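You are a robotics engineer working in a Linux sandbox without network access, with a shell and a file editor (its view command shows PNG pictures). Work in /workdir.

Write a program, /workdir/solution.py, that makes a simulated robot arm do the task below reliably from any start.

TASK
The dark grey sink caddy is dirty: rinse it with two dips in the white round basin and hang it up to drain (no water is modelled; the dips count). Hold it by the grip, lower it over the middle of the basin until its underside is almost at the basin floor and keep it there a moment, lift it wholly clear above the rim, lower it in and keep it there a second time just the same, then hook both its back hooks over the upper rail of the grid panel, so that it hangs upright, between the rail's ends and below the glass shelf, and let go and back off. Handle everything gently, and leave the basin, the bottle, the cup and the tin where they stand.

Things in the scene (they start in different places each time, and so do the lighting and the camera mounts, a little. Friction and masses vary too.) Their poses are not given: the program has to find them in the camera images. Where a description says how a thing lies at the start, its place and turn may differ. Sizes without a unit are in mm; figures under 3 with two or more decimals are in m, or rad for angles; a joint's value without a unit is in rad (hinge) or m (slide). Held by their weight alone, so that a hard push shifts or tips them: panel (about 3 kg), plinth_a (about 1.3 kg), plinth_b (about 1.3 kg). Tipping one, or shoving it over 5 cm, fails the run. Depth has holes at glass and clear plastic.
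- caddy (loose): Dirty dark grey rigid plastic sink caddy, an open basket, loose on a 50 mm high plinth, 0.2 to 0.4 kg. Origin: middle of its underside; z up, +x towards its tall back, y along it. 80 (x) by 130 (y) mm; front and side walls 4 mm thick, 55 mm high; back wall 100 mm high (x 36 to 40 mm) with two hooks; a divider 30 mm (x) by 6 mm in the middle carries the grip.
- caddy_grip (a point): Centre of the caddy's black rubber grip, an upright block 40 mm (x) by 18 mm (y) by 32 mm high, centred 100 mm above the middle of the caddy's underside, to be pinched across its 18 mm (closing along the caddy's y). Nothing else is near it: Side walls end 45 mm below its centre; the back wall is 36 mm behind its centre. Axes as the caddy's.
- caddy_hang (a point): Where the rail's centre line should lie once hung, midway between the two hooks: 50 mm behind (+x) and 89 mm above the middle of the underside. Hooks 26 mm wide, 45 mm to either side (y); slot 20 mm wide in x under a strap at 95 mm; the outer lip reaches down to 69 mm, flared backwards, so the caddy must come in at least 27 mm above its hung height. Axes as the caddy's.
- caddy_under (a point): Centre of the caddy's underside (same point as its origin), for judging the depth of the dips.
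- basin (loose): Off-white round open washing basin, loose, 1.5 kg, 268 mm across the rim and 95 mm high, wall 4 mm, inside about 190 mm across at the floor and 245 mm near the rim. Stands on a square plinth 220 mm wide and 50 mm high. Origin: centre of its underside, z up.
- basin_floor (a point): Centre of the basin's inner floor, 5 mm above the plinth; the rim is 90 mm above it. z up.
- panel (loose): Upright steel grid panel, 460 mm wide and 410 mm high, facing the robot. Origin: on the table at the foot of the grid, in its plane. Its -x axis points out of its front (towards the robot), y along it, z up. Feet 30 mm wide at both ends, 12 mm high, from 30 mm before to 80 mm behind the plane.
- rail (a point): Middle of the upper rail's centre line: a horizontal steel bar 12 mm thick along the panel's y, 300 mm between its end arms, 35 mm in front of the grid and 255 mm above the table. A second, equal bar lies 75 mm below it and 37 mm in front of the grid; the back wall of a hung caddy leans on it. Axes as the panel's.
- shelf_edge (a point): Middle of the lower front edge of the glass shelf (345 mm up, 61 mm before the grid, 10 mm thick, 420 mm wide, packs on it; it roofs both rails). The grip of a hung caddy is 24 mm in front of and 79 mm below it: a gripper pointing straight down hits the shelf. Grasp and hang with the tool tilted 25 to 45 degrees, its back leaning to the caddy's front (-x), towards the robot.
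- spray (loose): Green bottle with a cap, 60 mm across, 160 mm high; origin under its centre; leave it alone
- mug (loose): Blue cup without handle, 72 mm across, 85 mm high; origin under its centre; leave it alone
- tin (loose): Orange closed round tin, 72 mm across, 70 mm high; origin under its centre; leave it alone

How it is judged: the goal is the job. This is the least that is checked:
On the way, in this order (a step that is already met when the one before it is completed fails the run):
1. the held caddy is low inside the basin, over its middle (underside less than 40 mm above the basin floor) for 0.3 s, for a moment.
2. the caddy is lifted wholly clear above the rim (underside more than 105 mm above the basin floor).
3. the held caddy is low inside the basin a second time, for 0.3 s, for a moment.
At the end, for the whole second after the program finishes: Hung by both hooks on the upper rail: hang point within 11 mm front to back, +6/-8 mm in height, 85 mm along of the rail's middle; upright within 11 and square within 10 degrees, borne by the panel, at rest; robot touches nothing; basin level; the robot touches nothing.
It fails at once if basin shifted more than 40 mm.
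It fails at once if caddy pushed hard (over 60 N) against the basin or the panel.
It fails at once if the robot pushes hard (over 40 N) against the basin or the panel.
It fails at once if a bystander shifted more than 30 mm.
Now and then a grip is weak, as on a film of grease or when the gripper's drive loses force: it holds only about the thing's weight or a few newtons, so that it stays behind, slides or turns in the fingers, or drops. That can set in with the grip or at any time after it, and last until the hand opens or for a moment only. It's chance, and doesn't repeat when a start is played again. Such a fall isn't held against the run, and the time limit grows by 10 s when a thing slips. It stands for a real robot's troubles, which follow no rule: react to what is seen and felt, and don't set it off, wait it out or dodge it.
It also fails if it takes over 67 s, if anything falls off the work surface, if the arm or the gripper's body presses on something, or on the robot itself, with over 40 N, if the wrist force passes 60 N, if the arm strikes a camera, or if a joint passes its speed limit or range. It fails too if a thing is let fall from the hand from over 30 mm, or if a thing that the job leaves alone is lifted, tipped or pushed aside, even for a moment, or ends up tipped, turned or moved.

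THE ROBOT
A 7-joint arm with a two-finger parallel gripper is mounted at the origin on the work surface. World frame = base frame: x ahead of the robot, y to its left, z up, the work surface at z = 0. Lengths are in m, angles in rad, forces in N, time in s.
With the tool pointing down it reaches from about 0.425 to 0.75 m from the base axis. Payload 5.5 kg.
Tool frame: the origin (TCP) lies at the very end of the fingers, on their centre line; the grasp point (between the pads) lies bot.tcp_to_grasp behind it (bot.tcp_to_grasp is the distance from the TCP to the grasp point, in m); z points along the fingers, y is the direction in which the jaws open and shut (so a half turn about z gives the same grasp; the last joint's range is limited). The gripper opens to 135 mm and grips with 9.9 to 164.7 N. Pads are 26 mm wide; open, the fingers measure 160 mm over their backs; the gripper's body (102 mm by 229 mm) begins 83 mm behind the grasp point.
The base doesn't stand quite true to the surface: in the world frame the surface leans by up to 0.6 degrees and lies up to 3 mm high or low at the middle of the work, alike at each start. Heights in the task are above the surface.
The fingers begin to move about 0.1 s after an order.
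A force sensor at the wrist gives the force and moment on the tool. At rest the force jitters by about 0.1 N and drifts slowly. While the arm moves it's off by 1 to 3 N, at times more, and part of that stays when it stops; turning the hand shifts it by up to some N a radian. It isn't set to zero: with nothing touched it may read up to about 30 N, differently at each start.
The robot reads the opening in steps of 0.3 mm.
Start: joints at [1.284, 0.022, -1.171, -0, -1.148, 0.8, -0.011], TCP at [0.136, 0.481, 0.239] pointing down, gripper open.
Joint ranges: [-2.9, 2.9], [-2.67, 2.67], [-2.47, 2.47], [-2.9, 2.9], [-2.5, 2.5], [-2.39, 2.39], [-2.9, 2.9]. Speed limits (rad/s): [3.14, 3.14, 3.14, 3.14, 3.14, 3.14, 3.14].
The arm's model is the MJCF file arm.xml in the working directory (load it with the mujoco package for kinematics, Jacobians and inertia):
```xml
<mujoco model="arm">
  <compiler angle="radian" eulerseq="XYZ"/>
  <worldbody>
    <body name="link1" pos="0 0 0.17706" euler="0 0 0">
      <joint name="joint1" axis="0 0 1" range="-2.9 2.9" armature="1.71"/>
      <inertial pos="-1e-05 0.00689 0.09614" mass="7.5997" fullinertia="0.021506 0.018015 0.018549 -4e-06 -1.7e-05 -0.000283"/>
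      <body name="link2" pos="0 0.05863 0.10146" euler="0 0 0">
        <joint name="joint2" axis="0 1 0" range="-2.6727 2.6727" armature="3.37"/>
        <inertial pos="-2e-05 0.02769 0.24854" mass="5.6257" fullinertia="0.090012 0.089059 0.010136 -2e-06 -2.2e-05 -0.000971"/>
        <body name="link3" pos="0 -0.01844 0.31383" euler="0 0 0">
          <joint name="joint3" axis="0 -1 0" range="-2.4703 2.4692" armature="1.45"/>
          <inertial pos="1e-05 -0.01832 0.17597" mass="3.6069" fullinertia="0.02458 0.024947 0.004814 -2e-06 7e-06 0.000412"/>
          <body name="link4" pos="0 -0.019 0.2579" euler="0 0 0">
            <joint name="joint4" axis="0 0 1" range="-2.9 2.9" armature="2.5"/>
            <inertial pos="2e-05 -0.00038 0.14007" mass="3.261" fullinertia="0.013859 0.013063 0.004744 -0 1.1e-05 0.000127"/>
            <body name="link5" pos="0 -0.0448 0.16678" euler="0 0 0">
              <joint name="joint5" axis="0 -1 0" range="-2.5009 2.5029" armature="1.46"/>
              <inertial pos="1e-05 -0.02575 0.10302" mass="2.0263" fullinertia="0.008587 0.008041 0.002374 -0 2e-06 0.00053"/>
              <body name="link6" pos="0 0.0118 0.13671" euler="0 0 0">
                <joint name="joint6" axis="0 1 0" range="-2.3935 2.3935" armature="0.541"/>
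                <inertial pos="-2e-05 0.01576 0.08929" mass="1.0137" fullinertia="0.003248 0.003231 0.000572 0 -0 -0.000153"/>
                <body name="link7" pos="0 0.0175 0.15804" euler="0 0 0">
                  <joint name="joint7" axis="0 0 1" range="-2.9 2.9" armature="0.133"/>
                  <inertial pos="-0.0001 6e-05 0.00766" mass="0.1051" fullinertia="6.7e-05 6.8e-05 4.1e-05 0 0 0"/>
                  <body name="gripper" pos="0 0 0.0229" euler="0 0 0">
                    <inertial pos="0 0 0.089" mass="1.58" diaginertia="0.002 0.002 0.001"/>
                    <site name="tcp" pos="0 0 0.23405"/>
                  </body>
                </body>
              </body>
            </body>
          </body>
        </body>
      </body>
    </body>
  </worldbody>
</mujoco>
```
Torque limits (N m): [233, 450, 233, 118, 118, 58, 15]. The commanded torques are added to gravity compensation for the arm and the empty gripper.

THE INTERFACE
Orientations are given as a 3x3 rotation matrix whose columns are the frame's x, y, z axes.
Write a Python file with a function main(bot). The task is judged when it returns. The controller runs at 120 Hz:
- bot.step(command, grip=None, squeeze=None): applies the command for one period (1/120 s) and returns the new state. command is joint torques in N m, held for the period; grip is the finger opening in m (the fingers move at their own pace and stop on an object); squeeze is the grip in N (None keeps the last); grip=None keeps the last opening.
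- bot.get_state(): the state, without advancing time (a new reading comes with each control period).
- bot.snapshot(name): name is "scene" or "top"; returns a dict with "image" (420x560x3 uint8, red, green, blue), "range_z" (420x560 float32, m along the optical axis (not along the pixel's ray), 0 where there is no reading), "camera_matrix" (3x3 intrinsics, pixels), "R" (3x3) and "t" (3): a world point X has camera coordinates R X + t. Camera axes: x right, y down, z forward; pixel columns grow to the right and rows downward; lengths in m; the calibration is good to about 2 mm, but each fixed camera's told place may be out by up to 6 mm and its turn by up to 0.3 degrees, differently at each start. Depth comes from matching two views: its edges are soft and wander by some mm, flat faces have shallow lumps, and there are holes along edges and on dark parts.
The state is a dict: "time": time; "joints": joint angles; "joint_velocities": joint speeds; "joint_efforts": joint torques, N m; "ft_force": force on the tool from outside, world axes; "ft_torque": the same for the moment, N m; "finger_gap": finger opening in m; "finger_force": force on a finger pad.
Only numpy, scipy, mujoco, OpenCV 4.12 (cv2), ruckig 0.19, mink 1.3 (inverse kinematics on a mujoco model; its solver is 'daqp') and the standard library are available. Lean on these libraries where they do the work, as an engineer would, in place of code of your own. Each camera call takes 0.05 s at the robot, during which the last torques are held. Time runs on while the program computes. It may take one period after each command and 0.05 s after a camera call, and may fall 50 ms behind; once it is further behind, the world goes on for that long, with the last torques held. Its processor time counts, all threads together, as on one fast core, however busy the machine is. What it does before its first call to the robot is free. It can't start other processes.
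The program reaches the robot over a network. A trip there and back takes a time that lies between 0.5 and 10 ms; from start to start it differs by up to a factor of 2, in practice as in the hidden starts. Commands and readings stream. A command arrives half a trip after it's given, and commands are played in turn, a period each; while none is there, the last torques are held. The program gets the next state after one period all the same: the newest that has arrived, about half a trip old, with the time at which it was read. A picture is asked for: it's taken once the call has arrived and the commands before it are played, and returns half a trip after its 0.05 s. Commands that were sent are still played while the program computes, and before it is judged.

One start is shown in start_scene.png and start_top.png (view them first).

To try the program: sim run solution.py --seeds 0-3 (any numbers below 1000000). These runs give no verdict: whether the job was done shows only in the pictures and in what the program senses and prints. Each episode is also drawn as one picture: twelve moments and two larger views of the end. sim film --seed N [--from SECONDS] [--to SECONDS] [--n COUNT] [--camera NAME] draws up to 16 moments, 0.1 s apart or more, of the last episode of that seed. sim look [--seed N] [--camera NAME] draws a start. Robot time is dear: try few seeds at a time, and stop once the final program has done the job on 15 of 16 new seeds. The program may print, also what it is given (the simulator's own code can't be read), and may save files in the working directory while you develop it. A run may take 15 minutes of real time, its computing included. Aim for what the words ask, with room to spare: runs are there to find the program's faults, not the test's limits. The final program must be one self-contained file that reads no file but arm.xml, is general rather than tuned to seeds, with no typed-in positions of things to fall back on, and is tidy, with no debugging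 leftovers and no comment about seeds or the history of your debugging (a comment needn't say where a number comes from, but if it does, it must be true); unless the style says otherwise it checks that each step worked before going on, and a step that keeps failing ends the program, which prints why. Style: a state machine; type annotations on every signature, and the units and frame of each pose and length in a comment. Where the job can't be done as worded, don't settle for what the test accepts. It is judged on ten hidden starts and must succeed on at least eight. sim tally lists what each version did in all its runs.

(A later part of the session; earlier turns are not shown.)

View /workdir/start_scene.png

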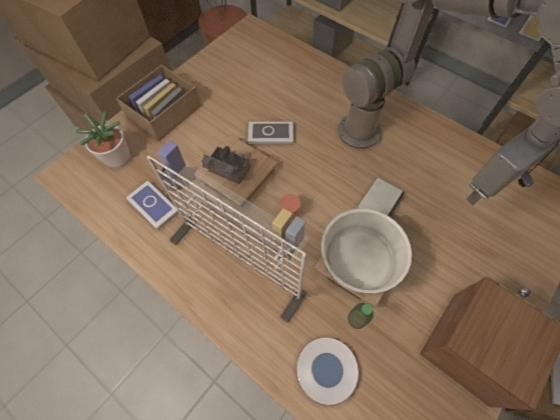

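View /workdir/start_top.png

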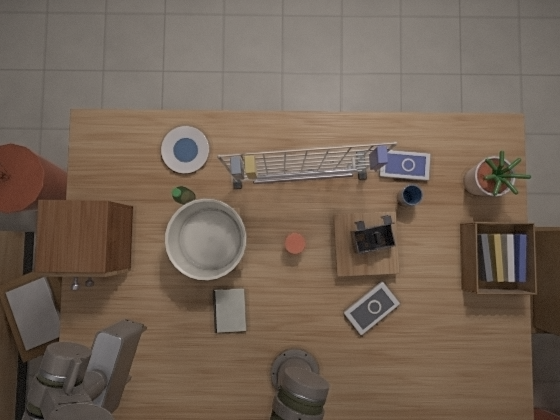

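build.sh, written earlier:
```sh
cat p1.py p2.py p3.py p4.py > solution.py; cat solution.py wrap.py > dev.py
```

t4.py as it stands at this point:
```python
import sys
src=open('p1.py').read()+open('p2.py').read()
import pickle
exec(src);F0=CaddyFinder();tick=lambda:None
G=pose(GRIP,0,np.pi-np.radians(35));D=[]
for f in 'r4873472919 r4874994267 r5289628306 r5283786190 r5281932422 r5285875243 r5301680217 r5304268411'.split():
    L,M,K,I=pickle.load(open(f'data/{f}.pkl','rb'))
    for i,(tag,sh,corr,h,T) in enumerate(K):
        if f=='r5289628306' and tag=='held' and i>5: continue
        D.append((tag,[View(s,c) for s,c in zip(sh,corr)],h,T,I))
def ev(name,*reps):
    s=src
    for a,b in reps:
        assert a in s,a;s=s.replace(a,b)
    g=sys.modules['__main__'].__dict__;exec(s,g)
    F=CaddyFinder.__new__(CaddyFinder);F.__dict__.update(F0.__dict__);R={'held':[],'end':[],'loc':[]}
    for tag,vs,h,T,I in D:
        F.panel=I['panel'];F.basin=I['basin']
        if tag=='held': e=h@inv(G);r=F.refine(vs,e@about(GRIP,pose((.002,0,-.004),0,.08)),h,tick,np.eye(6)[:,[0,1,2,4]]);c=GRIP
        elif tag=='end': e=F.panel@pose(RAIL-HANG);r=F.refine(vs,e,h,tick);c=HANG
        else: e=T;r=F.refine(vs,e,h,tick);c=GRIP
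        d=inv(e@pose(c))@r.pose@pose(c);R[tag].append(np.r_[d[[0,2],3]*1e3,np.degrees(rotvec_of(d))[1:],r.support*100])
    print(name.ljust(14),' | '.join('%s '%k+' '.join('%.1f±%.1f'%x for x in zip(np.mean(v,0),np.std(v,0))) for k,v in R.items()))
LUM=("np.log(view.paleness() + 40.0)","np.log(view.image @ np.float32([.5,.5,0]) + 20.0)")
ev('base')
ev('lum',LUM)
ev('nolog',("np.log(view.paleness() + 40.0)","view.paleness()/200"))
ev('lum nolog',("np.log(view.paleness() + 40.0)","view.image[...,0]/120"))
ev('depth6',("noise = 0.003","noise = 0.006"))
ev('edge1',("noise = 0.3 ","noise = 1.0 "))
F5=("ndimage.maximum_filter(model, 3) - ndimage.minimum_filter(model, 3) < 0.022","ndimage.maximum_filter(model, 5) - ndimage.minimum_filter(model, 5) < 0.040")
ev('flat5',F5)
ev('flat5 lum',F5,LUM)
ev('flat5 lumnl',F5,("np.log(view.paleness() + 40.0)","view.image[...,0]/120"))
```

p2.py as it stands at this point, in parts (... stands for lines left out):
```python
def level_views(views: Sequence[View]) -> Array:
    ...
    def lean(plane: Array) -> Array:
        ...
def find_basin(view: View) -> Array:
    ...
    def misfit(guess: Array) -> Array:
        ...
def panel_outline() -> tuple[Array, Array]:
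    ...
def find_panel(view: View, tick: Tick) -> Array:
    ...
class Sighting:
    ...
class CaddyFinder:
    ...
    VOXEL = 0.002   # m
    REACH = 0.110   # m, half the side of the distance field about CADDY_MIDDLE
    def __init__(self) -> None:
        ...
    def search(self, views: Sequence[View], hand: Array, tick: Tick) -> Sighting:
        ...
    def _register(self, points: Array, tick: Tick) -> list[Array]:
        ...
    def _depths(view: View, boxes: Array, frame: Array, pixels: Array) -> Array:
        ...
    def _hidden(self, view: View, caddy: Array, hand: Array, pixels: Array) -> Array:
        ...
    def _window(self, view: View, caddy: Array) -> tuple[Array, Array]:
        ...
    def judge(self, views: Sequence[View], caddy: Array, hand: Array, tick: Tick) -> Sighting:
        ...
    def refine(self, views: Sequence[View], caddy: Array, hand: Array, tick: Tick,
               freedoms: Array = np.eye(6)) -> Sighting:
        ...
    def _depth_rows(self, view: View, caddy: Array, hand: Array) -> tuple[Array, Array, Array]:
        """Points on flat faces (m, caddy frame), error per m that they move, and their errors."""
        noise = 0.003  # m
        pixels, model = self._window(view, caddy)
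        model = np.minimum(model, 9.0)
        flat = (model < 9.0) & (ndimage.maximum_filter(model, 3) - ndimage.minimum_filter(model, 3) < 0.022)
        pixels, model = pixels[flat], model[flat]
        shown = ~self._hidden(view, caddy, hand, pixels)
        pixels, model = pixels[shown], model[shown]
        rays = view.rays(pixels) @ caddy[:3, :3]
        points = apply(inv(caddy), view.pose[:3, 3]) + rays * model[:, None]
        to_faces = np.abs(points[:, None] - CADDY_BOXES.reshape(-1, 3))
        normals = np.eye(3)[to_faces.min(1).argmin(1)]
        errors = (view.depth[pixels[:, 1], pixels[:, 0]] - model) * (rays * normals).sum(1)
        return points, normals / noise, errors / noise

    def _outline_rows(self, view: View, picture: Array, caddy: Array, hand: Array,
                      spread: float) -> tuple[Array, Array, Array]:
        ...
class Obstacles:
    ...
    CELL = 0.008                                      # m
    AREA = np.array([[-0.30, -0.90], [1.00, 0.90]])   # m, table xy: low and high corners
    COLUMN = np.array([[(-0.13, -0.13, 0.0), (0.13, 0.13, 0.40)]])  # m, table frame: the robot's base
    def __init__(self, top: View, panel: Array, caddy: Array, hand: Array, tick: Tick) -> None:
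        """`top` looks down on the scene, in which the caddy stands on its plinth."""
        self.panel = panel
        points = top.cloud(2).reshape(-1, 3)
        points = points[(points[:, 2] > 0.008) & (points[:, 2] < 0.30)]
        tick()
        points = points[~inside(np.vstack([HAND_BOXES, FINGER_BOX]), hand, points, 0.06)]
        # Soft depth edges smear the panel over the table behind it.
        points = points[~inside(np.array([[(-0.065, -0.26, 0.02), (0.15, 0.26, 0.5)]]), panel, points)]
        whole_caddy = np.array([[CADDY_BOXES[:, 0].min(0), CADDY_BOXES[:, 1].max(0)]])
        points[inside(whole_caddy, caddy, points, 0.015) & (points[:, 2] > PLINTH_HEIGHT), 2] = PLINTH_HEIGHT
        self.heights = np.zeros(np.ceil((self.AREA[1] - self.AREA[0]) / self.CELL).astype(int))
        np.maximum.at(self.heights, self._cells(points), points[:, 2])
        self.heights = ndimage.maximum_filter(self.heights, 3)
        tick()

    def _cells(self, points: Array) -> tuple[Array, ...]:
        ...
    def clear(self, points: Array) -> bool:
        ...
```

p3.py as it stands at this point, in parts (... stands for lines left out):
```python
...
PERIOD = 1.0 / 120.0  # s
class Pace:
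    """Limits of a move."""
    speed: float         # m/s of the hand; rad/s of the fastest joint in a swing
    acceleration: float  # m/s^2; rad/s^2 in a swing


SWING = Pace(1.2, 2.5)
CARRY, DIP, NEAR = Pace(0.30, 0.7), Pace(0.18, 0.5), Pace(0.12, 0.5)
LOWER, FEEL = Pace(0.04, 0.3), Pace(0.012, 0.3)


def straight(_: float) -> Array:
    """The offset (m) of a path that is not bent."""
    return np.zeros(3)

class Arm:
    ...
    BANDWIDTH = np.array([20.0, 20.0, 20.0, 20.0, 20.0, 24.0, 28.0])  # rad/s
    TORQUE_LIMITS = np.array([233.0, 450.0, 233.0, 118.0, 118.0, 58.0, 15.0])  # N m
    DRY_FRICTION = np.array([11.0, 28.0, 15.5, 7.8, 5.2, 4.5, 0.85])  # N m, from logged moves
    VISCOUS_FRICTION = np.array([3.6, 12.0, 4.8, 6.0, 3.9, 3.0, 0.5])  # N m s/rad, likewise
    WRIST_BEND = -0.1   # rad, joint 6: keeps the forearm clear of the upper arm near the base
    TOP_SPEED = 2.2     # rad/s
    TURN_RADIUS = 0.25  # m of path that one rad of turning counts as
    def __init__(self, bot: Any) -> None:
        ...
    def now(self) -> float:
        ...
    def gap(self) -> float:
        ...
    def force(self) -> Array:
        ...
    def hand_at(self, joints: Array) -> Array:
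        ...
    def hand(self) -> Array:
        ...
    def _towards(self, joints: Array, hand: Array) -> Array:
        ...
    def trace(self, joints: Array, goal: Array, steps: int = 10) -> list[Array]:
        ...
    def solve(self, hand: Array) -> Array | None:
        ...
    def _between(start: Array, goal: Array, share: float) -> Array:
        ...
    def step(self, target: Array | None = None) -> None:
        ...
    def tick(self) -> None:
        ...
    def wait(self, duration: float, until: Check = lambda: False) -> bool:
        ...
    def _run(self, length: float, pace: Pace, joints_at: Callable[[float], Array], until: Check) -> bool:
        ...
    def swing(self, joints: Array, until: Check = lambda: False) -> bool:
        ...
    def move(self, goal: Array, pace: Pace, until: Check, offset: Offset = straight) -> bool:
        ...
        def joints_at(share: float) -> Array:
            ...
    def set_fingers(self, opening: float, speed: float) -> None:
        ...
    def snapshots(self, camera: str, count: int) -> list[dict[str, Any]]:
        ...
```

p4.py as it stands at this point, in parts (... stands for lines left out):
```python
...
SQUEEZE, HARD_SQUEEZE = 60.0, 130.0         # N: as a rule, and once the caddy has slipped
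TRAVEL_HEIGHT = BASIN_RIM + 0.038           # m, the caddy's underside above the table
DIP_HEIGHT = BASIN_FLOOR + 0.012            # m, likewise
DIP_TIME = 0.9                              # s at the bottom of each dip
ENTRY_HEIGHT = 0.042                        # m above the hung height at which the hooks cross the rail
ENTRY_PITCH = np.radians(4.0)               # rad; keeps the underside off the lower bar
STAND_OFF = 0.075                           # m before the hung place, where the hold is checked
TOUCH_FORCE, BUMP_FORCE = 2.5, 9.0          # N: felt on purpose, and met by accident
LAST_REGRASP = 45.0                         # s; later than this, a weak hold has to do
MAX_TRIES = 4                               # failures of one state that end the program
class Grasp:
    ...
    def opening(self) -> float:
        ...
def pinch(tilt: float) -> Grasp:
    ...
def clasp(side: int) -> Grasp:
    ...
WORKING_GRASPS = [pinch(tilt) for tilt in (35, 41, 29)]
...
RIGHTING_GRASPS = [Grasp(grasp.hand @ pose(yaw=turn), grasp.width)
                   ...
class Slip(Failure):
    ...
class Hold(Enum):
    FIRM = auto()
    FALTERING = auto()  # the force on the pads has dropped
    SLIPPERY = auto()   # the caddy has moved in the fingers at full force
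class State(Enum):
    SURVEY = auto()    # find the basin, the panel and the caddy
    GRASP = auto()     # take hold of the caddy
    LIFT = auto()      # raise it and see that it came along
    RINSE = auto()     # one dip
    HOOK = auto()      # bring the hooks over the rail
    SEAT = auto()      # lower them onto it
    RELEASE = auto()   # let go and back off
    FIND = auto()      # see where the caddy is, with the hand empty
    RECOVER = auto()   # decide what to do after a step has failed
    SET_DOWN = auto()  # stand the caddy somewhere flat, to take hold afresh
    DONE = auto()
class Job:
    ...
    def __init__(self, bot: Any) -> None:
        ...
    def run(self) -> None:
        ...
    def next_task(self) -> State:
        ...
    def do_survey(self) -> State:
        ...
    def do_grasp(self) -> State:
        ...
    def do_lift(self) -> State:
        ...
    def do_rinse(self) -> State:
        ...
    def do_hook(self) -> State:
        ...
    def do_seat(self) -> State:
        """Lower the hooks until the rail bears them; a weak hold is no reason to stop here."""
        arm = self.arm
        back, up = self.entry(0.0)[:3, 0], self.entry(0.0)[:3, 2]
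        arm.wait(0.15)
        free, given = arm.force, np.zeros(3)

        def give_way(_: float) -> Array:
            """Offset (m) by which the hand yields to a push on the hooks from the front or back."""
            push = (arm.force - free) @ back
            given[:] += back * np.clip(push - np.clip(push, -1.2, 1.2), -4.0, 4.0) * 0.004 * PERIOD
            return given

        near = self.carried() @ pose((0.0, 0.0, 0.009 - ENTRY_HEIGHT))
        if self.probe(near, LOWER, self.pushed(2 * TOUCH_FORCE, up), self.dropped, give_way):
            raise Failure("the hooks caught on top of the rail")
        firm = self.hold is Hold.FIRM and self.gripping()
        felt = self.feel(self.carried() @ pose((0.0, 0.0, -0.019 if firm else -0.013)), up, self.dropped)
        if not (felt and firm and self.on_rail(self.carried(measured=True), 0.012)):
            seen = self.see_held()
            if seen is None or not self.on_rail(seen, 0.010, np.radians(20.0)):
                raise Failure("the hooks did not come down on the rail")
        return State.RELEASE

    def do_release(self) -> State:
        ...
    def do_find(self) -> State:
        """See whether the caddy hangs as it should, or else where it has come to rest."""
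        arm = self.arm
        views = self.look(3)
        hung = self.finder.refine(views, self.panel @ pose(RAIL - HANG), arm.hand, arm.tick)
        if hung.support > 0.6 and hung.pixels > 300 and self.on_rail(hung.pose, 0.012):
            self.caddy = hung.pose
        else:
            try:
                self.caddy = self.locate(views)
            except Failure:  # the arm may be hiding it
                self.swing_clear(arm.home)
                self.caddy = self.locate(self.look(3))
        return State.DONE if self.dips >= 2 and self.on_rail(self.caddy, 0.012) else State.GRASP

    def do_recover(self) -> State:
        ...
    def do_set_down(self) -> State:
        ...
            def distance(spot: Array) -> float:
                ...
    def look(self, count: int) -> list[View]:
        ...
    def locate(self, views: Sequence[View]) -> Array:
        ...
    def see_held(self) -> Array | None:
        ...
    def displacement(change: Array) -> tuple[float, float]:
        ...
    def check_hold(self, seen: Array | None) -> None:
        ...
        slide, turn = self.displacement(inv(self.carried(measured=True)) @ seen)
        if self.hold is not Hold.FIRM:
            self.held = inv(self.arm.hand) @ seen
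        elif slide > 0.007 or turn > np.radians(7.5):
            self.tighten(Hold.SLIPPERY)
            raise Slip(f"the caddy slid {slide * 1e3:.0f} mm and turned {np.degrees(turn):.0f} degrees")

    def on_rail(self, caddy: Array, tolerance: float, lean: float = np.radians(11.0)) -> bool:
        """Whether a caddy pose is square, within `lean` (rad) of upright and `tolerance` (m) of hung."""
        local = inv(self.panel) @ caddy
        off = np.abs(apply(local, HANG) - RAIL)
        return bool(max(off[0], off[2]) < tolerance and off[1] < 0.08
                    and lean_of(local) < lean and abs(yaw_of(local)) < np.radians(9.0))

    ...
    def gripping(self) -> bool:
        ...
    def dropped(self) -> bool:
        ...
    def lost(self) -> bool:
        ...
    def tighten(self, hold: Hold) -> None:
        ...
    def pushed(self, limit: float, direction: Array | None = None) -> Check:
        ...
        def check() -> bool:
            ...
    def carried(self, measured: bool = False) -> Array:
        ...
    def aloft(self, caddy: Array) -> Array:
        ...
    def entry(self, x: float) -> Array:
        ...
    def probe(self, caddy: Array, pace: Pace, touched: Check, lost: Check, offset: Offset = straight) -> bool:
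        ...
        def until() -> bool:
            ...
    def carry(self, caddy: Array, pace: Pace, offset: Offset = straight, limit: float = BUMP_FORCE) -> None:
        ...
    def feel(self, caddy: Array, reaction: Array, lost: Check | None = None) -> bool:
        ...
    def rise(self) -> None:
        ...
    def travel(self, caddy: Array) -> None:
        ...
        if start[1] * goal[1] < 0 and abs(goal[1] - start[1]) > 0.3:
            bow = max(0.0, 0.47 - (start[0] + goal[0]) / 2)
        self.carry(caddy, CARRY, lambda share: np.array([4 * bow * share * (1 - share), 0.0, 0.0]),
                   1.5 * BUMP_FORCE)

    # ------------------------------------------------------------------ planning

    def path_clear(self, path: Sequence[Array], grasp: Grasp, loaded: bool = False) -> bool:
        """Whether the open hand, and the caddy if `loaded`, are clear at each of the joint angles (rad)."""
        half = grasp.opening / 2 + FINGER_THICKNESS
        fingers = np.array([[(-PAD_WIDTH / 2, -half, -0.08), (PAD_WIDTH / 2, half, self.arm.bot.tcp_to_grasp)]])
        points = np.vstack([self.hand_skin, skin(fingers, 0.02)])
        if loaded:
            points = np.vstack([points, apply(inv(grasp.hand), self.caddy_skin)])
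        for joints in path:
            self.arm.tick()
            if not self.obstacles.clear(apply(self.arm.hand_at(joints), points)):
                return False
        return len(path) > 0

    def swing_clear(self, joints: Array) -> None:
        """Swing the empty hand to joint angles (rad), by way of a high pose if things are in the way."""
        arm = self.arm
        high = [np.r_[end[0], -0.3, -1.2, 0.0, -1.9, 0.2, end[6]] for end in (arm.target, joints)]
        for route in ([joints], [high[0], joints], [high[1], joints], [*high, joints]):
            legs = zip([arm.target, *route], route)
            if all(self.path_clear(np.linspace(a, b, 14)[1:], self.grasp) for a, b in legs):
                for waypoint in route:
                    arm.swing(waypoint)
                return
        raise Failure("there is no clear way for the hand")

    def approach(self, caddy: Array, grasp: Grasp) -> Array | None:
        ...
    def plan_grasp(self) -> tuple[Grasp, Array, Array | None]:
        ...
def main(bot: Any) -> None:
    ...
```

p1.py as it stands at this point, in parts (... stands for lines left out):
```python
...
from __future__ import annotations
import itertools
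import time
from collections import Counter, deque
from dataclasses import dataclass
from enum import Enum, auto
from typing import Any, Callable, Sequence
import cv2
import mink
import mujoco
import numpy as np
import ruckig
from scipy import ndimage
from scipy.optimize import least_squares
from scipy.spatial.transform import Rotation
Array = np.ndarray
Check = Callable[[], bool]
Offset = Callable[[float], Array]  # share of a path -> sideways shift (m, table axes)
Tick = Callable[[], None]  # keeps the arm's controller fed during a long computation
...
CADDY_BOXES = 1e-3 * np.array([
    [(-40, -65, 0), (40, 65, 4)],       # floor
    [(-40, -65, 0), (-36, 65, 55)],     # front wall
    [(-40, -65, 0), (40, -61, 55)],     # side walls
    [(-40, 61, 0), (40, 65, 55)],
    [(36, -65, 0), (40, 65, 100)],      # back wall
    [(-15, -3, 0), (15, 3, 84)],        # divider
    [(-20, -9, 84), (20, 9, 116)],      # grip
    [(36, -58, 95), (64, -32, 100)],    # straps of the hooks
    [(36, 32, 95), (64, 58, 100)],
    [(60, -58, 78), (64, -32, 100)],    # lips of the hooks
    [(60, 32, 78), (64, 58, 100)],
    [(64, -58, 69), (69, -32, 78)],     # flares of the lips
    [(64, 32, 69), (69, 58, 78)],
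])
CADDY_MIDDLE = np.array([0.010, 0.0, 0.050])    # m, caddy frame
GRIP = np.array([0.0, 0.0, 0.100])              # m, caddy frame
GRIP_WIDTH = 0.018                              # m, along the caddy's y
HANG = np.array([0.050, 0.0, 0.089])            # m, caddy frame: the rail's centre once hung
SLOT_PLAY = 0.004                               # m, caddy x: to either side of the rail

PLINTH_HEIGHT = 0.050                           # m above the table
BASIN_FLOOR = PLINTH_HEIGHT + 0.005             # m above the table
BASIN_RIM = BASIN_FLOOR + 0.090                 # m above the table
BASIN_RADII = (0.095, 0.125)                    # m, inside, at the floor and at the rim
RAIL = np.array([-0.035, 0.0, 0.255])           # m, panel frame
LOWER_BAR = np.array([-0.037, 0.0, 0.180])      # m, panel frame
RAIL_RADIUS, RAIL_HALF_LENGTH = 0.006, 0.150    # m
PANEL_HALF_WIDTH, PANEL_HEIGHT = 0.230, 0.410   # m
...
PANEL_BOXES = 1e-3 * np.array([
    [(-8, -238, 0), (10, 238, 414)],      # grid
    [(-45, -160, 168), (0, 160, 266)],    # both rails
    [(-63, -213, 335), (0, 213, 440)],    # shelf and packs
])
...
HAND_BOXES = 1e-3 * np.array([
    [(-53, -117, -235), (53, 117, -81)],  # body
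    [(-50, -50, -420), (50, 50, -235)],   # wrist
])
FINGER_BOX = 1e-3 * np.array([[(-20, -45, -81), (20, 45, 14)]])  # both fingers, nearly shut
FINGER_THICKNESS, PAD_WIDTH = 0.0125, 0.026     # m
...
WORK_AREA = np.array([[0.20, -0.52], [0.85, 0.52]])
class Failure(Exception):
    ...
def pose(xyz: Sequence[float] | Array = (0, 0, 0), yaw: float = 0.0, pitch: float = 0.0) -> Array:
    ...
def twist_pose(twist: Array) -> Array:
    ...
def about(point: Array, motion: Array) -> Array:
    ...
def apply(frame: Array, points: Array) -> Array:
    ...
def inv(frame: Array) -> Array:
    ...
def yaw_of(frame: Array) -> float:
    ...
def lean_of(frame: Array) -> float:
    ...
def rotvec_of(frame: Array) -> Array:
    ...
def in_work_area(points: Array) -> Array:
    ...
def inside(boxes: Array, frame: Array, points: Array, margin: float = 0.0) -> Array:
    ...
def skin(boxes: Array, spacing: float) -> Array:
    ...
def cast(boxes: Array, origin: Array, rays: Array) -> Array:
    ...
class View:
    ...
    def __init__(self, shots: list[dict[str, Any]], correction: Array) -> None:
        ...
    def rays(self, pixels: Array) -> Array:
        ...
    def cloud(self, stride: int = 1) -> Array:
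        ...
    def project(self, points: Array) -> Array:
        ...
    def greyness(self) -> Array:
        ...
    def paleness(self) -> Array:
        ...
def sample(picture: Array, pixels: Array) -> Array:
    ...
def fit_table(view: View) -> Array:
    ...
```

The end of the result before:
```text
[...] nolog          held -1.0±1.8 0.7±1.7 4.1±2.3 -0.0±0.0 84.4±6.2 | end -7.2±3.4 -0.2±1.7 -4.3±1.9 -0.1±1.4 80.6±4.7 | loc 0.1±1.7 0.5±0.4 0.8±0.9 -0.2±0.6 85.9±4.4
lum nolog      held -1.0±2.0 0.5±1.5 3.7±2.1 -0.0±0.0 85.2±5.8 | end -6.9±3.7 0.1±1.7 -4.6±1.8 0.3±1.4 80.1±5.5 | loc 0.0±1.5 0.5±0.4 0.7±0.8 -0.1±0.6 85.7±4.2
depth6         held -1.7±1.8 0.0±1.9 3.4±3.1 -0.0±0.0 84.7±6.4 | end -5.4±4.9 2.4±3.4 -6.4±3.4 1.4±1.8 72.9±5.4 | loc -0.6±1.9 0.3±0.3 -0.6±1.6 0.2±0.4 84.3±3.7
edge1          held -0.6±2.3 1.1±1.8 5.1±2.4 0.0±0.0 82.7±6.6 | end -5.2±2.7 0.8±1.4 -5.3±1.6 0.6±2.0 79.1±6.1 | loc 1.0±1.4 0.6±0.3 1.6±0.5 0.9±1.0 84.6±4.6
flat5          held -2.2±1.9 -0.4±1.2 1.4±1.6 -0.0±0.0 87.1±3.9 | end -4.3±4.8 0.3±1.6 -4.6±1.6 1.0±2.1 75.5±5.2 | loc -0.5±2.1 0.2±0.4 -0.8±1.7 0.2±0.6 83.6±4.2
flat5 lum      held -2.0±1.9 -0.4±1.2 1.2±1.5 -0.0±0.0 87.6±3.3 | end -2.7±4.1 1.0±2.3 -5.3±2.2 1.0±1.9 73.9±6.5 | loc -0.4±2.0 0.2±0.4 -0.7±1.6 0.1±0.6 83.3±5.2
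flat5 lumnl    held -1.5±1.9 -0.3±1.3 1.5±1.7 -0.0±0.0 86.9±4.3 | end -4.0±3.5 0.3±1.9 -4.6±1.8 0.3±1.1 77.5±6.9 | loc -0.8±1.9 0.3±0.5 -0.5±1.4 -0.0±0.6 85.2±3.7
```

```bash
cd /workdir; python - <<'E'
s=open('p2.py').read()
s=s.replace("np.log(view.paleness() + 40.0)","view.image[..., 0] / view.image[::8, ::8, 0].mean()")
s=s.replace("        flat = (model < 9.0) & (ndimage.maximum_filter(model, 3) - ndimage.minimum_filter(model, 3) < 0.022)","        flat = (model < 9.0) & (ndimage.maximum_filter(model, 5) - ndimage.minimum_filter(model, 5) < 0.040)")
open('p2.py','w').write(s)
s=open('t4.py').read()
s=s[:s.index('LUM=')]+'''
ev('base')
ev('d2',("noise = 0.003","noise = 0.002"))
ev('e.5',("noise = 0.3 ","noise = 0.5 "))
ev('e.8',("noise = 0.3 ","noise = 0.8 "))
ev('.03',("model, 5) < 0.040","model, 5) < 0.030"))
ev('.05',("model, 5) < 0.040","model, 5) < 0.055"))
ev('pk.1',("> 0.15)","> 0.08)"))
ev('pk.25',("> 0.15)","> 0.25)"))
ev('e.5pk.25',("> 0.15)","> 0.25)"),("noise = 0.3 ","noise = 0.5 "))
'''
open('t4.py','w').write(s)
E
python t4.py;  python plot.py data/r5283786190.pkl 17.5 25
```

View /workdir/pics/plot.png

View /workdir/pics/film_19_6.png

```text
base           held -1.5±1.9 -0.3±1.3 1.5±1.7 0.0±0.0 86.9±4.3 | end -4.3±3.4 0.2±1.8 -4.5±1.7 0.3±1.1 77.8±6.6 | loc -0.8±1.9 0.3±0.5 -0.5±1.3 -0.0±0.6 85.2±3.7
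d2             held -1.3±2.1 -0.2±1.2 1.7±1.4 -0.0±0.0 87.0±4.9 | end -3.2±4.5 0.3±2.0 -4.6±1.8 0.4±1.6 76.5±7.6 | loc -0.5±1.9 0.3±0.5 -0.3±1.3 -0.0±0.6 85.5±3.9
e.5            held -1.5±1.9 -0.1±1.2 1.9±1.5 -0.0±0.0 87.6±3.9 | end -3.7±2.9 0.6±1.8 -5.0±1.8 0.2±1.1 77.8±6.6 | loc -0.4±1.9 0.3±0.5 -0.2±1.3 -0.1±0.6 85.3±4.1
e.8            held -1.3±2.2 0.1±1.3 2.3±1.4 -0.0±0.0 87.6±3.9 | end -3.5±2.6 0.6±1.8 -5.0±1.8 0.4±1.1 78.6±6.8 | loc 0.0±1.8 0.3±0.4 0.1±1.1 -0.1±0.6 85.5±4.1
.03            held -2.0±1.7 -0.2±1.2 1.7±1.7 0.0±0.0 86.4±4.2 | end -1.1±3.2 1.4±2.0 -5.6±2.0 0.1±1.4 72.7±5.7 | loc -0.8±1.9 0.2±0.4 -0.4±1.3 -0.1±0.5 85.1±3.8
.05            held -1.1±2.0 -0.3±1.3 1.3±1.3 0.0±0.0 87.1±4.7 | end -7.6±2.7 -1.1±1.3 -3.2±1.8 -0.2±1.8 83.4±4.5 | loc -0.2±2.0 0.6±0.5 0.2±1.0 -0.2±0.6 86.2±4.1
pk.1           held -1.8±1.8 -0.5±1.2 1.2±1.4 -0.0±0.0 87.7±3.3 | end -3.9±4.3 0.3±2.0 -4.6±1.9 0.1±1.2 75.5±6.9 | loc -0.9±1.9 0.3±0.5 -0.5±1.3 0.0±0.5 85.3±3.7
pk.25          held -1.5±1.9 -0.1±1.3 2.0±1.8 -0.0±0.0 86.1±4.6 | end -3.3±4.4 0.5±2.3 -4.8±2.2 0.2±1.4 76.6±7.3 | loc -0.4±2.1 0.3±0.5 -0.3±1.4 -0.1±0.6 84.9±3.8
e.5pk.25       held -1.3±2.1 0.2±1.3 2.4±1.6 0.0±0.0 86.0±4.8 | end -3.2±3.6 0.7±2.0 -5.0±1.9 0.3±1.2 77.1±7.5 | loc -0.0±2.0 0.3±0.5 0.0±1.4 -0.1±0.7 84.7±3.9
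```

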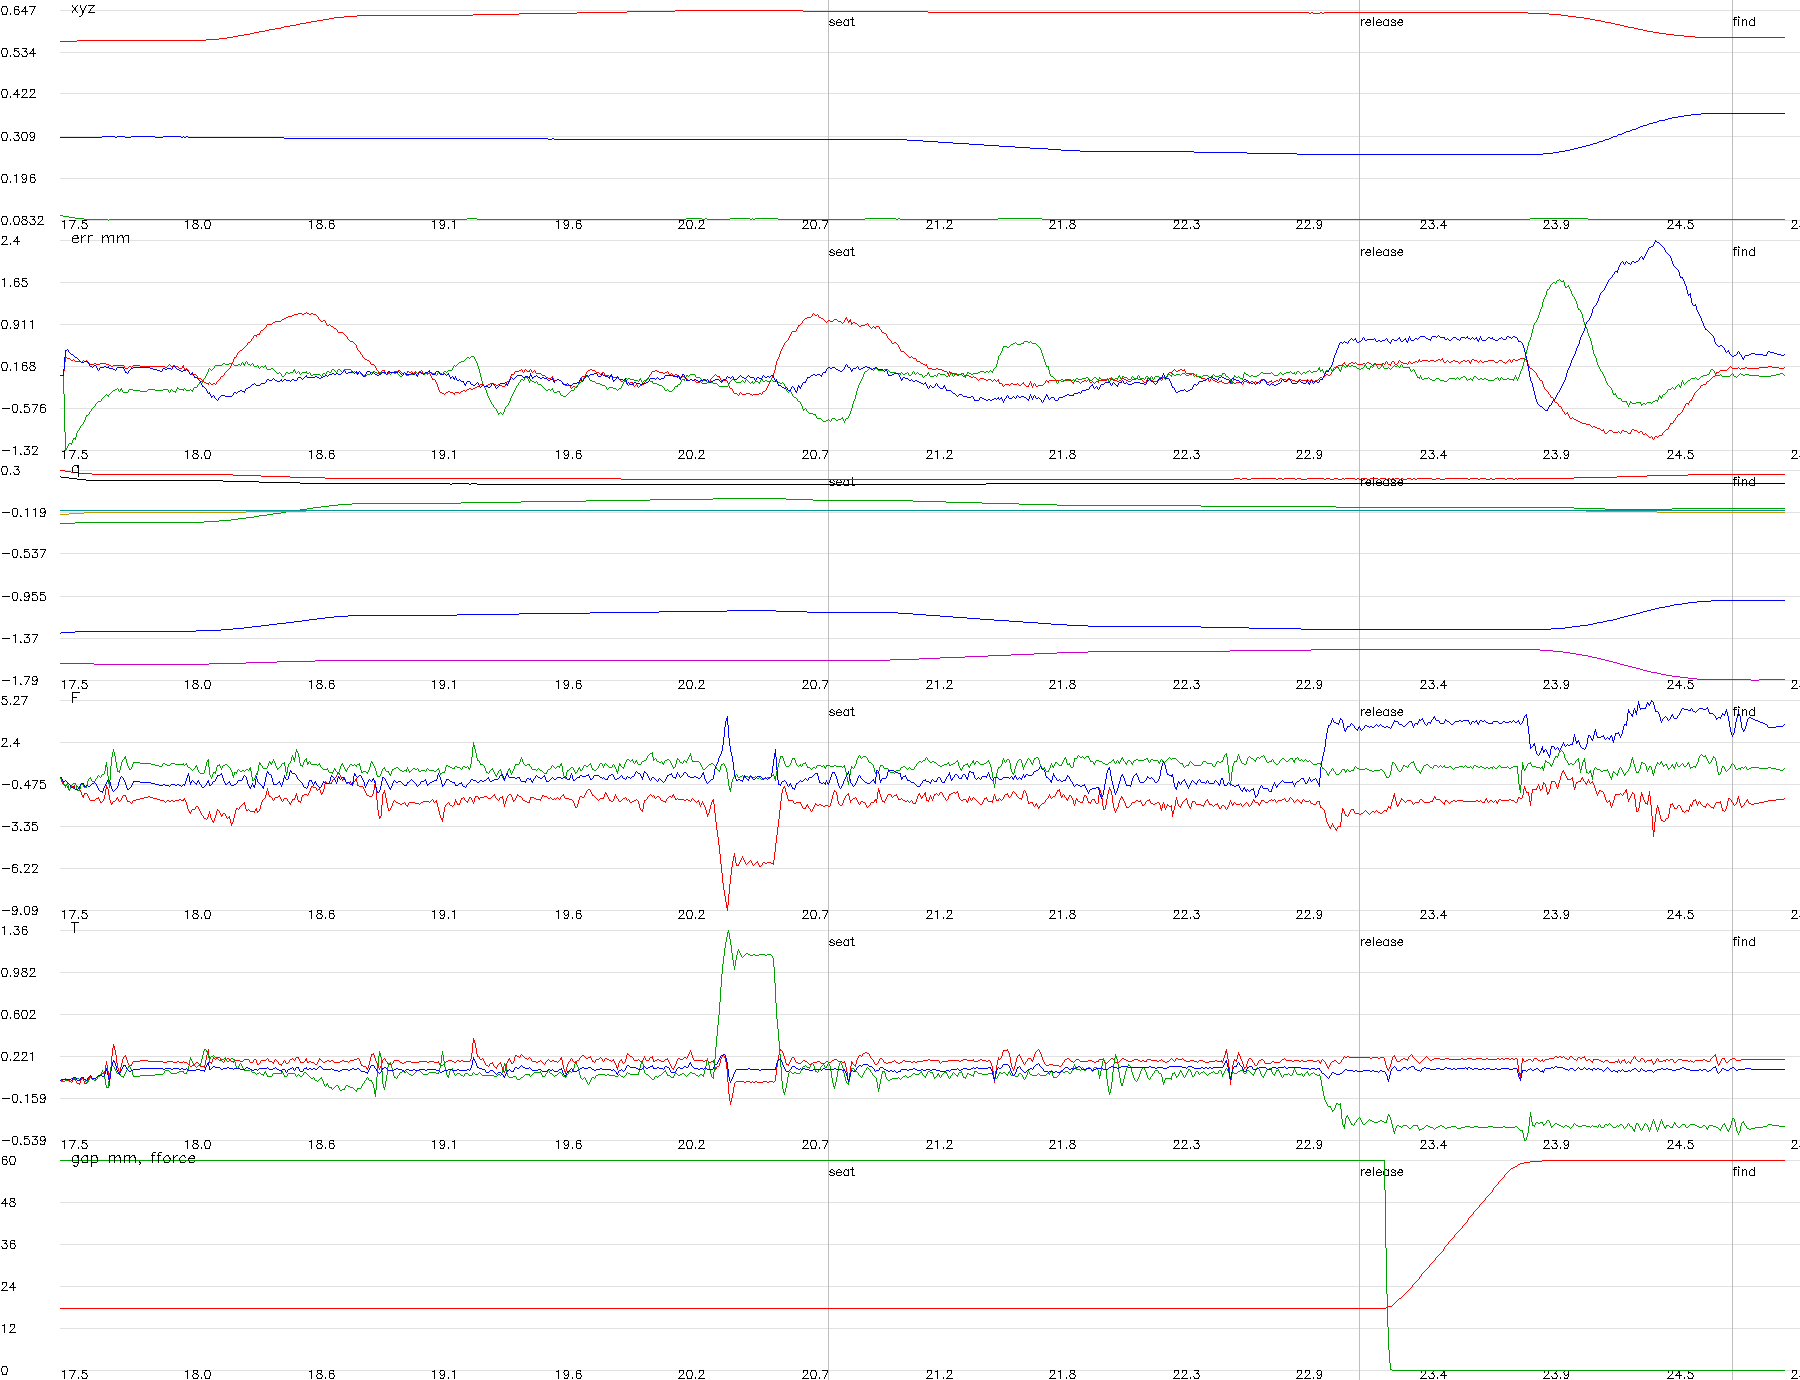

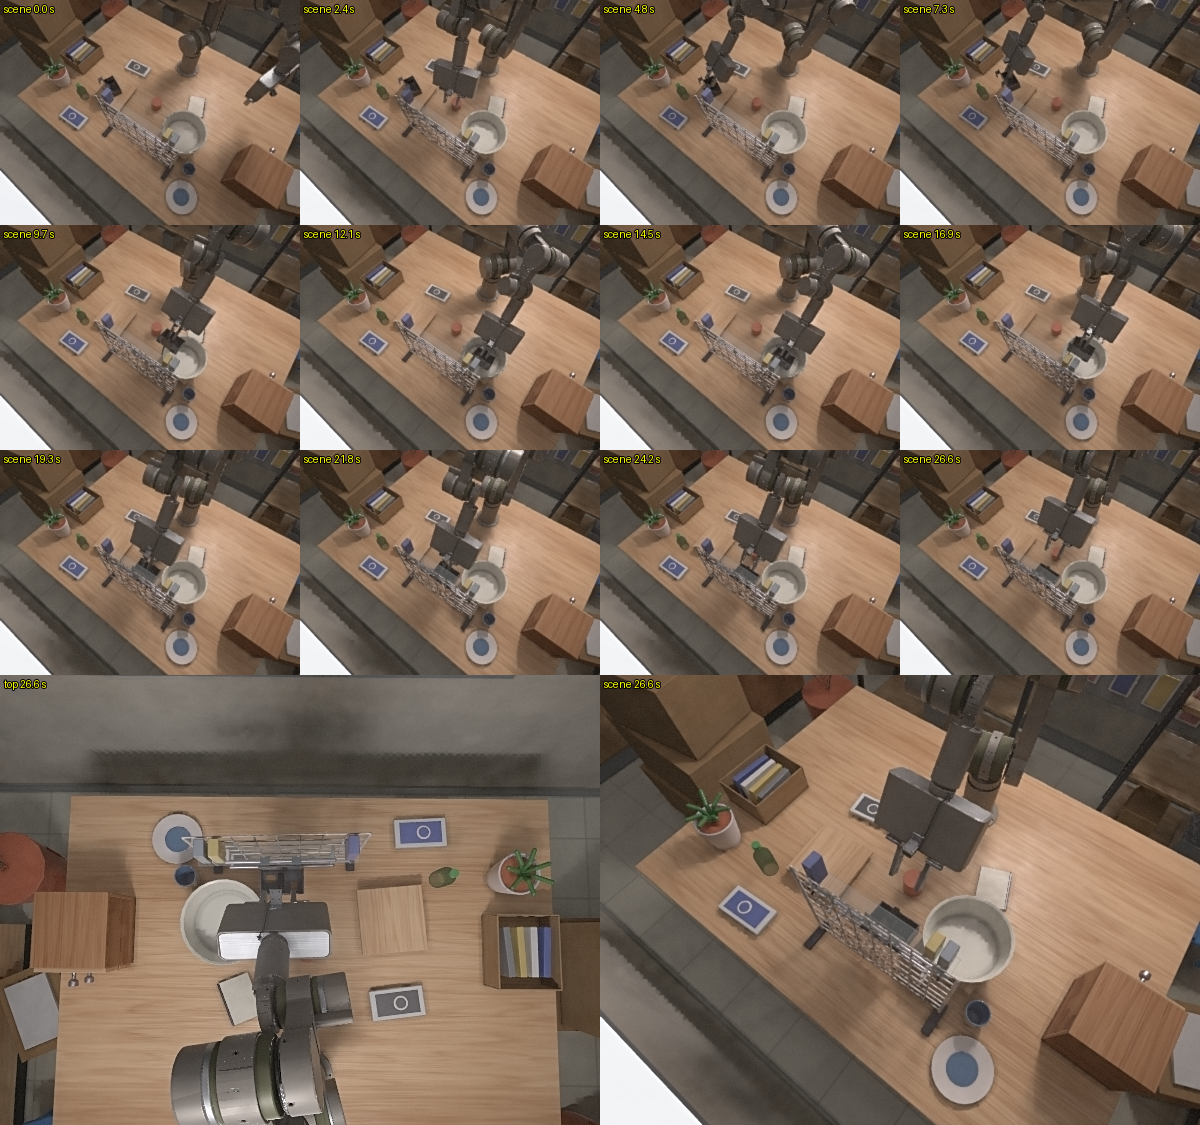

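```bash
cd /workdir; python - <<'E'
def sub(f,*reps):
    s=open(f).read()
    for a,b in reps:
        assert a in s,a;s=s.replace(a,b)
    open(f,'w').write(s)
sub('p2.py',("model, 5) < 0.040","model, 5) < 0.055"),("noise = 0.3 ","noise = 0.5 "),("> 0.15)","> 0.10)"))
sub('p3.py',("Pace(0.012, 0.3)","Pace(0.009, 0.3)"))
sub('p4.py',
("self.on_rail(self.carried(measured=True), 0.012)","self.on_rail(self.carried(measured=True))"),
("self.on_rail(seen, 0.010, np.radians(20.0))","self.on_rail(seen, np.radians(20.0))"),
("self.on_rail(hung.pose, 0.012)","self.on_rail(hung.pose)"),("self.on_rail(self.caddy, 0.012)","self.on_rail(self.caddy)"),
('''caddy: Array, tolerance: float, lean: float = np.radians(11.0)) -> bool:
        """Whether a caddy pose is square, within `lean` (rad) of upright and `tolerance` (m) of hung."""''','''caddy: Array, lean: float = np.radians(11.0)) -> bool:
        """Whether a caddy pose has the rail in its hooks, square and within `lean` (rad) of upright."""'''),
('''        off = np.abs(apply(local, HANG) - RAIL)
        return bool(max(off[0], off[2]) < tolerance and off[1] < 0.08
                    and lean_of(local) < lean and abs(yaw_of(local)) < np.radians(9.0))''','''        # A hanging caddy slides forward until the rail is against the lips.
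        off = np.abs(apply(local, HANG + (SLOT_PLAY, 0.0, 0.0)) - RAIL)
        return bool((off < (0.013, 0.080, 0.008)).all()
                    and lean_of(local) < lean and abs(yaw_of(local)) < np.radians(9.0))'''),
("self.panel @ pose(RAIL - HANG), arm.hand","self.panel @ pose(RAIL - HANG - (SLOT_PLAY, 0.0, 0.0)), arm.hand"),
('''        if not (felt and firm and self.on_rail(self.carried(measured=True))):
            seen = self.see_held()
            if seen is None or not self.on_rail(seen, np.radians(20.0)):
                raise Failure("the hooks did not come down on the rail")
''','''        if felt and firm and self.on_rail(self.carried(measured=True) @ pose((-SLOT_PLAY, 0.0, 0.0))):
            upright = self.carried() @ about(HANG, pose(pitch=-ENTRY_PITCH))
            self.probe(upright, LOWER, self.pushed(TOUCH_FORCE, -back), self.dropped)
        else:
            seen = self.see_held()
            if seen is None or not self.on_rail(seen, np.radians(20.0)):
                raise Failure("the hooks did not come down on the rail")
'''),
('''    def path_clear(self, path: Sequence[Array], grasp: Grasp, loaded: bool = False) -> bool:
        """Whether the open hand, and the caddy if `loaded`, are clear at each of the joint angles (rad)."""
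''','''    def path_clear(self, path: Sequence[Array], grasp: Grasp, loaded: bool = False,
                   avoid_caddy: bool = False) -> bool:
        """Whether the open hand, and the caddy if `loaded`, are clear at each of the joint angles (rad)."""
'''),
('''            if not self.obstacles.clear(apply(self.arm.hand_at(joints), points)):
''','''            placed = apply(self.arm.hand_at(joints), points)
            if not self.obstacles.clear(placed) or (avoid_caddy and inside(CADDY_HULL, self.caddy, placed, 0.01).any()):
'''),
("np.linspace(a, b, 14)[1:], self.grasp) for","np.linspace(a, b, 14)[1:], self.grasp, avoid_caddy=True) for"),
)
sub('p1.py',("CADDY_MIDDLE =","CADDY_HULL = np.array([[CADDY_BOXES[:, 0].min(0), CADDY_BOXES[:, 1].max(0)]])  # one box round them all\nCADDY_MIDDLE ="))
sub('p2.py',("        whole_caddy = np.array([[CADDY_BOXES[:, 0].min(0), CADDY_BOXES[:, 1].max(0)]])\n",""),("whole_caddy","CADDY_HULL"))
s=open('wrap.py').read()
s=s.replace("        fn='data","""        L=np.array(LOG);f=L[:,22];k=np.where((f[1:]<f[:-1]-.5)&(f[:-1]>59.5)&(np.r_[True,abs(np.diff(f[:-1]))<.3]))[0];print('   force drops',[('%.2f'%L[i,0],'%.0f'%f[min(i+10,len(f)-1)]) for i in k])
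        fn='data""")
open('wrap.py','w').write(s)
E
sh build.sh; time sim run dev.py --seeds 11-18 | grep -v drawn
```

```text
seed 11: ran (34.76 s, 0.05 s of it while the program computed)
  peaks (forces smoothed over 0.04 s; joint_speed as a share of its limit): {'wrist_N': 10.86, 'joint_speed': 0.62}
  printed:
       0.8 loc [ 467.4 -342.7   50. ] [0.  0.  8.3] 0.88 1862
      6.5 s  LIFT failed: the fingers lost their hold
       7.0 held [-1.8  0.  -0.5] [-0.   3.3  0. ] 0.92 831
       7.5 feel True [-167.9 -297.  -115.6]
       9.8 loc [ 461.4 -347.9   50. ] [0.  0.  8.3] 0.88 1919
       13.6 held [2.5 0.  2. ] [-0.   2.1  0. ] 0.87 1086
       18.6 held [ 1.9 -0.   1.1] [-0.   1.6 -0. ] 0.84 1092
       21.8 held [ 1.6 -0.   2.2] [ 0.   2.2 -0. ] 0.84 1098
       25.4 held [ 1.8  0.1 -0.7] [-0.   2.6  0. ] 0.89 629
       27.7 feel True [ 5.2  0.1 41.9]
       30.6 feel True [-2.5  0.1  0.1]
     33.5 s  done: the caddy was dipped twice and hangs on the rail
       end [-4.4 -2.5  0.8] [-1.4 -4.8 -0.7] 0.87 1014
       force drops [('6.43', '24'), ('31.41', '0')]
       data/r5446488249.pkl survey@0.0 grasp@0.8 lift@6.3 recover@6.5 set_down@7.0 release@7.5 find@9.1 grasp@9.8 lift@12.8 rinse@13.6 rinse@19.3 hook@22.4 seat@28.0 release@31.3 find@32.9
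seed 12: ran (27.56 s, 0.13 s of it while the program computed)
  peaks (forces smoothed over 0.04 s; joint_speed as a share of its limit): {'wrist_N': 9.44, 'joint_speed': 0.71}
  printed:
       0.8 loc [516.7 252.5  50. ] [  0.    0.  -23.3] 0.88 2328
       6.1 held [0.9 0.  0.8] [0.  1.8 0. ] 0.88 1058
      7.0 s  RINSE failed: the fingers lost their hold
       7.5 held [-1.3 -0.  -1.4] [-0.   1.9 -0. ] 0.9 1236
       11.6 held [ 1.5  0.  -1.1] [0. 1. 0.] 0.9 1174
       14.7 held [ 1.2  0.  -1.7] [ 0.   0.8 -0. ] 0.89 1185
       18.3 held [ 6.3 -0.  -0.1] [-0.   3.8 -0. ] 0.82 812
       20.4 feel True [ 2.5 -0.2 41.9]
       23.3 feel True [-5.5  0.3 -0.5]
     26.2 s  done: the caddy was dipped twice and hangs on the rail
       end [-4.5 -3.   0.4] [-0.7 -4.1 -0.4] 0.83 1072
       force drops [('6.88', '130'), ('24.12', '0')]
       data/r5444533107.pkl survey@0.0 grasp@0.8 lift@5.3 rinse@6.1 recover@7.0 rinse@7.5 rinse@12.2 hook@15.3 seat@20.7 release@24.0 find@25.6
seed 13: stopped at 2.33 s: the program stopped with an error, or used up its computing time (2.33 s, 0.16 s of it while the program computed)
  peaks (forces smoothed over 0.04 s; joint_speed as a share of its limit): {'wrist_N': 0.09, 'joint_speed': 0.0}
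  printed:
    Traceback (most recent call last):
      File "/workdir/dev.py", line 1383, in main
        j=_J[0];_keep(j,'end',j.caddy)
                              ^^^^^^^
    AttributeError: 'NoneType' object has no attribute 'caddy'
      0.6 s  SURVEY failed: the panel's rails were not found
      1.2 s  SURVEY failed: the panel's rails were not found
      1.8 s  SURVEY failed: the panel's rails were not found
      2.3 s  SURVEY failed: the panel's rails were not found
    giving up: SURVEY has failed 4 times
seed 14: ran (27.32 s, 0.16 s of it while the program computed)
  peaks (forces smoothed over 0.04 s; joint_speed as a share of its limit): {'wrist_N': 4.59, 'joint_speed': 0.4}
  printed:
       0.9 loc [493.7 369.7  50. ] [ 0.   0.  16.6] 0.9 2503
       5.7 held [ 3.   0.  -0.1] [0.  2.1 0. ] 0.84 1191
       10.8 held [-1.2  0.   0.8] [0. 4. 0.] 0.84 464
       14.0 held [ 0.  -0.   1.4] [-0.   5.2 -0. ] 0.81 473
       17.8 held [ 0.1  0.  -0.8] [0.  0.6 0. ] 0.88 677
       20.2 feel True [ 5.7 -0.  41.6]
       23.1 feel True [-2.   0.2  0.1]
     26.0 s  done: the caddy was dipped twice and hangs on the rail
       end [-6.7  4.9 -0.3] [ 0.3 -3.7  0.1] 0.9 1069
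       force drops [('23.91', '0')]
       data/r5438073360.pkl survey@0.0 grasp@0.9 lift@4.9 rinse@5.7 rinse@11.5 hook@14.6 seat@20.5 release@23.8 find@25.4
seed 15: ran (27.72 s, 0.05 s of it while the program computed)
  peaks (forces smoothed over 0.04 s; joint_speed as a share of its limit): {'wrist_N': 9.22, 'joint_speed': 0.58}
  printed:
       0.9 loc [ 474.1 -275.    50. ] [ 0.   0.  -2.3] 0.9 1936
       7.1 held [-0.4  0.   0.1] [0.  0.6 0. ] 0.91 969
       12.0 held [0.6 0.  1.9] [-0.   1.3  0. ] 0.9 1221
       15.1 held [1.1 0.  1.5] [-0.   1.6  0. ] 0.92 1095
       18.4 held [ 3.2 -0.   1.6] [ 0.   3.4 -0. ] 0.87 854
       20.5 feel True [ 2.3 -0.1 41.9]
       23.6 feel True [-5.8 -0.2 -1.2]
     26.4 s  done: the caddy was dipped twice and hangs on the rail
       end [-5.5  1.2  1.6] [ 0.9 -4.4 -0.7] 0.86 1011
       force drops [('24.37', '0')]
       data/r5448985039.pkl survey@0.0 grasp@0.9 lift@6.3 rinse@7.1 rinse@12.6 hook@15.7 seat@20.8 release@24.3 find@25.9
seed 16: ran (33.69 s, 0.11 s of it while the program computed)
  peaks (forces smoothed over 0.04 s; joint_speed as a share of its limit): {'wrist_N': 5.31, 'joint_speed': 0.7}
  printed:
       0.8 loc [462.4 229.   50. ] [  0.    0.  -14.6] 0.9 2273
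      5.5 s  LIFT failed: the fingers lost their hold
       6.0 held [ 1.5 -0.  -1.4] [-0.   1.5  0. ] 0.92 1133
       7.0 feel False [-123.2  226.7 -122.1]
       9.3 loc [462.4 229.1  50. ] [  0.    0.  -13.5] 0.91 2256
       13.3 held [ 0.4 -0.  -0.3] [ 0.   1.1 -0. ] 0.91 1102
       17.9 held [0.  0.  0.8] [-0.   1.2  0. ] 0.85 737
       21.1 held [-0.4  0.   0.5] [0.  0.9 0. ] 0.85 782
       24.4 held [ 2.   0.  -1.4] [-0.   1.8  0. ] 0.88 585
       26.6 feel True [ 3.3 -0.1 41.9]
       29.6 feel True [-4.6 -0.1 -0.3]
     32.4 s  done: the caddy was dipped twice and hangs on the rail
       end [-4.8  3.2  0.2] [-0.6 -5.1  2.3] 0.86 1047
       force drops [('30.34', '0')]
       data/r5471280835.pkl survey@0.0 grasp@0.8 lift@5.3 recover@5.5 set_down@6.0 release@7.0 find@8.6 grasp@9.3 lift@12.6 rinse@13.3 rinse@18.6 hook@21.7 seat@26.9 release@30.2 find@31.9
seed 17: ran (27.82 s, 0.06 s of it while the program computed)
  peaks (forces smoothed over 0.04 s; joint_speed as a share of its limit): {'wrist_N': 5.16, 'joint_speed': 0.49}
  printed:
       0.8 loc [ 451.1 -308.6   50. ] [  0.    0.  -18.8] 0.91 2216
       6.9 held [-1. -0. -0.] [-0.   0.2  0. ] 0.91 1002
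       11.8 held [ 0.6 -0.   1.9] [-0.   1.5  0. ] 0.84 1153
       14.9 held [ 1.4 -0.   1.4] [-0.   1.4  0. ] 0.84 1183
       18.4 held [2.  0.  1.5] [0.  2.2 0. ] 0.9 967
       20.6 feel True [ 3.6 -0.  41.7]
       23.7 feel True [-4.3  0.1 -0.8]
     26.5 s  done: the caddy was dipped twice and hangs on the rail
       end [-6.8  2.6  0.9] [-0.5 -3.9  0.5] 0.84 1058
       force drops [('24.46', '0')]
       data/r5469657354.pkl survey@0.0 grasp@0.8 lift@6.1 rinse@6.9 rinse@12.4 hook@15.5 seat@21.0 release@24.4 find@26.0
seed 18: ran (26.71 s, 0.12 s of it while the program computed)
  peaks (forces smoothed over 0.04 s; joint_speed as a share of its limit): {'wrist_N': 5.59, 'joint_speed': 0.43}
  printed:
       0.8 loc [487.5 270.8  50. ] [ 0.   0.  22.7] 0.9 2476
       5.7 held [ 1.9 -0.   1.2] [-0.   2.4  0. ] 0.9 1151
       10.3 held [-0.6 -0.  -1.6] [-0.   2.1  0. ] 0.9 598
       13.4 held [ 1.5  0.1 -0.4] [0.  3.6 0. ] 0.86 594
       16.9 held [-0.2  0.  -0.3] [ 0.   1.1 -0. ] 0.91 854
       19.6 feel True [ 7.7 -0.1 41.5]
       22.5 feel True [-0.2  0.1 -0. ]
     25.4 s  done: the caddy was dipped twice and hangs on the rail
       end [ 1.1  3.2 -2.1] [-0.1 -1.5 -2.5] 0.82 964
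       force drops [('23.30', '0')]
       data/r5469449738.pkl survey@0.0 grasp@0.8 lift@4.9 rinse@5.7 rinse@10.9 hook@14.1 seat@19.9 release@23.2 find@24.8
8 run

real	1m0.513s
user	0m0.024s
sys	0m0.004s
```

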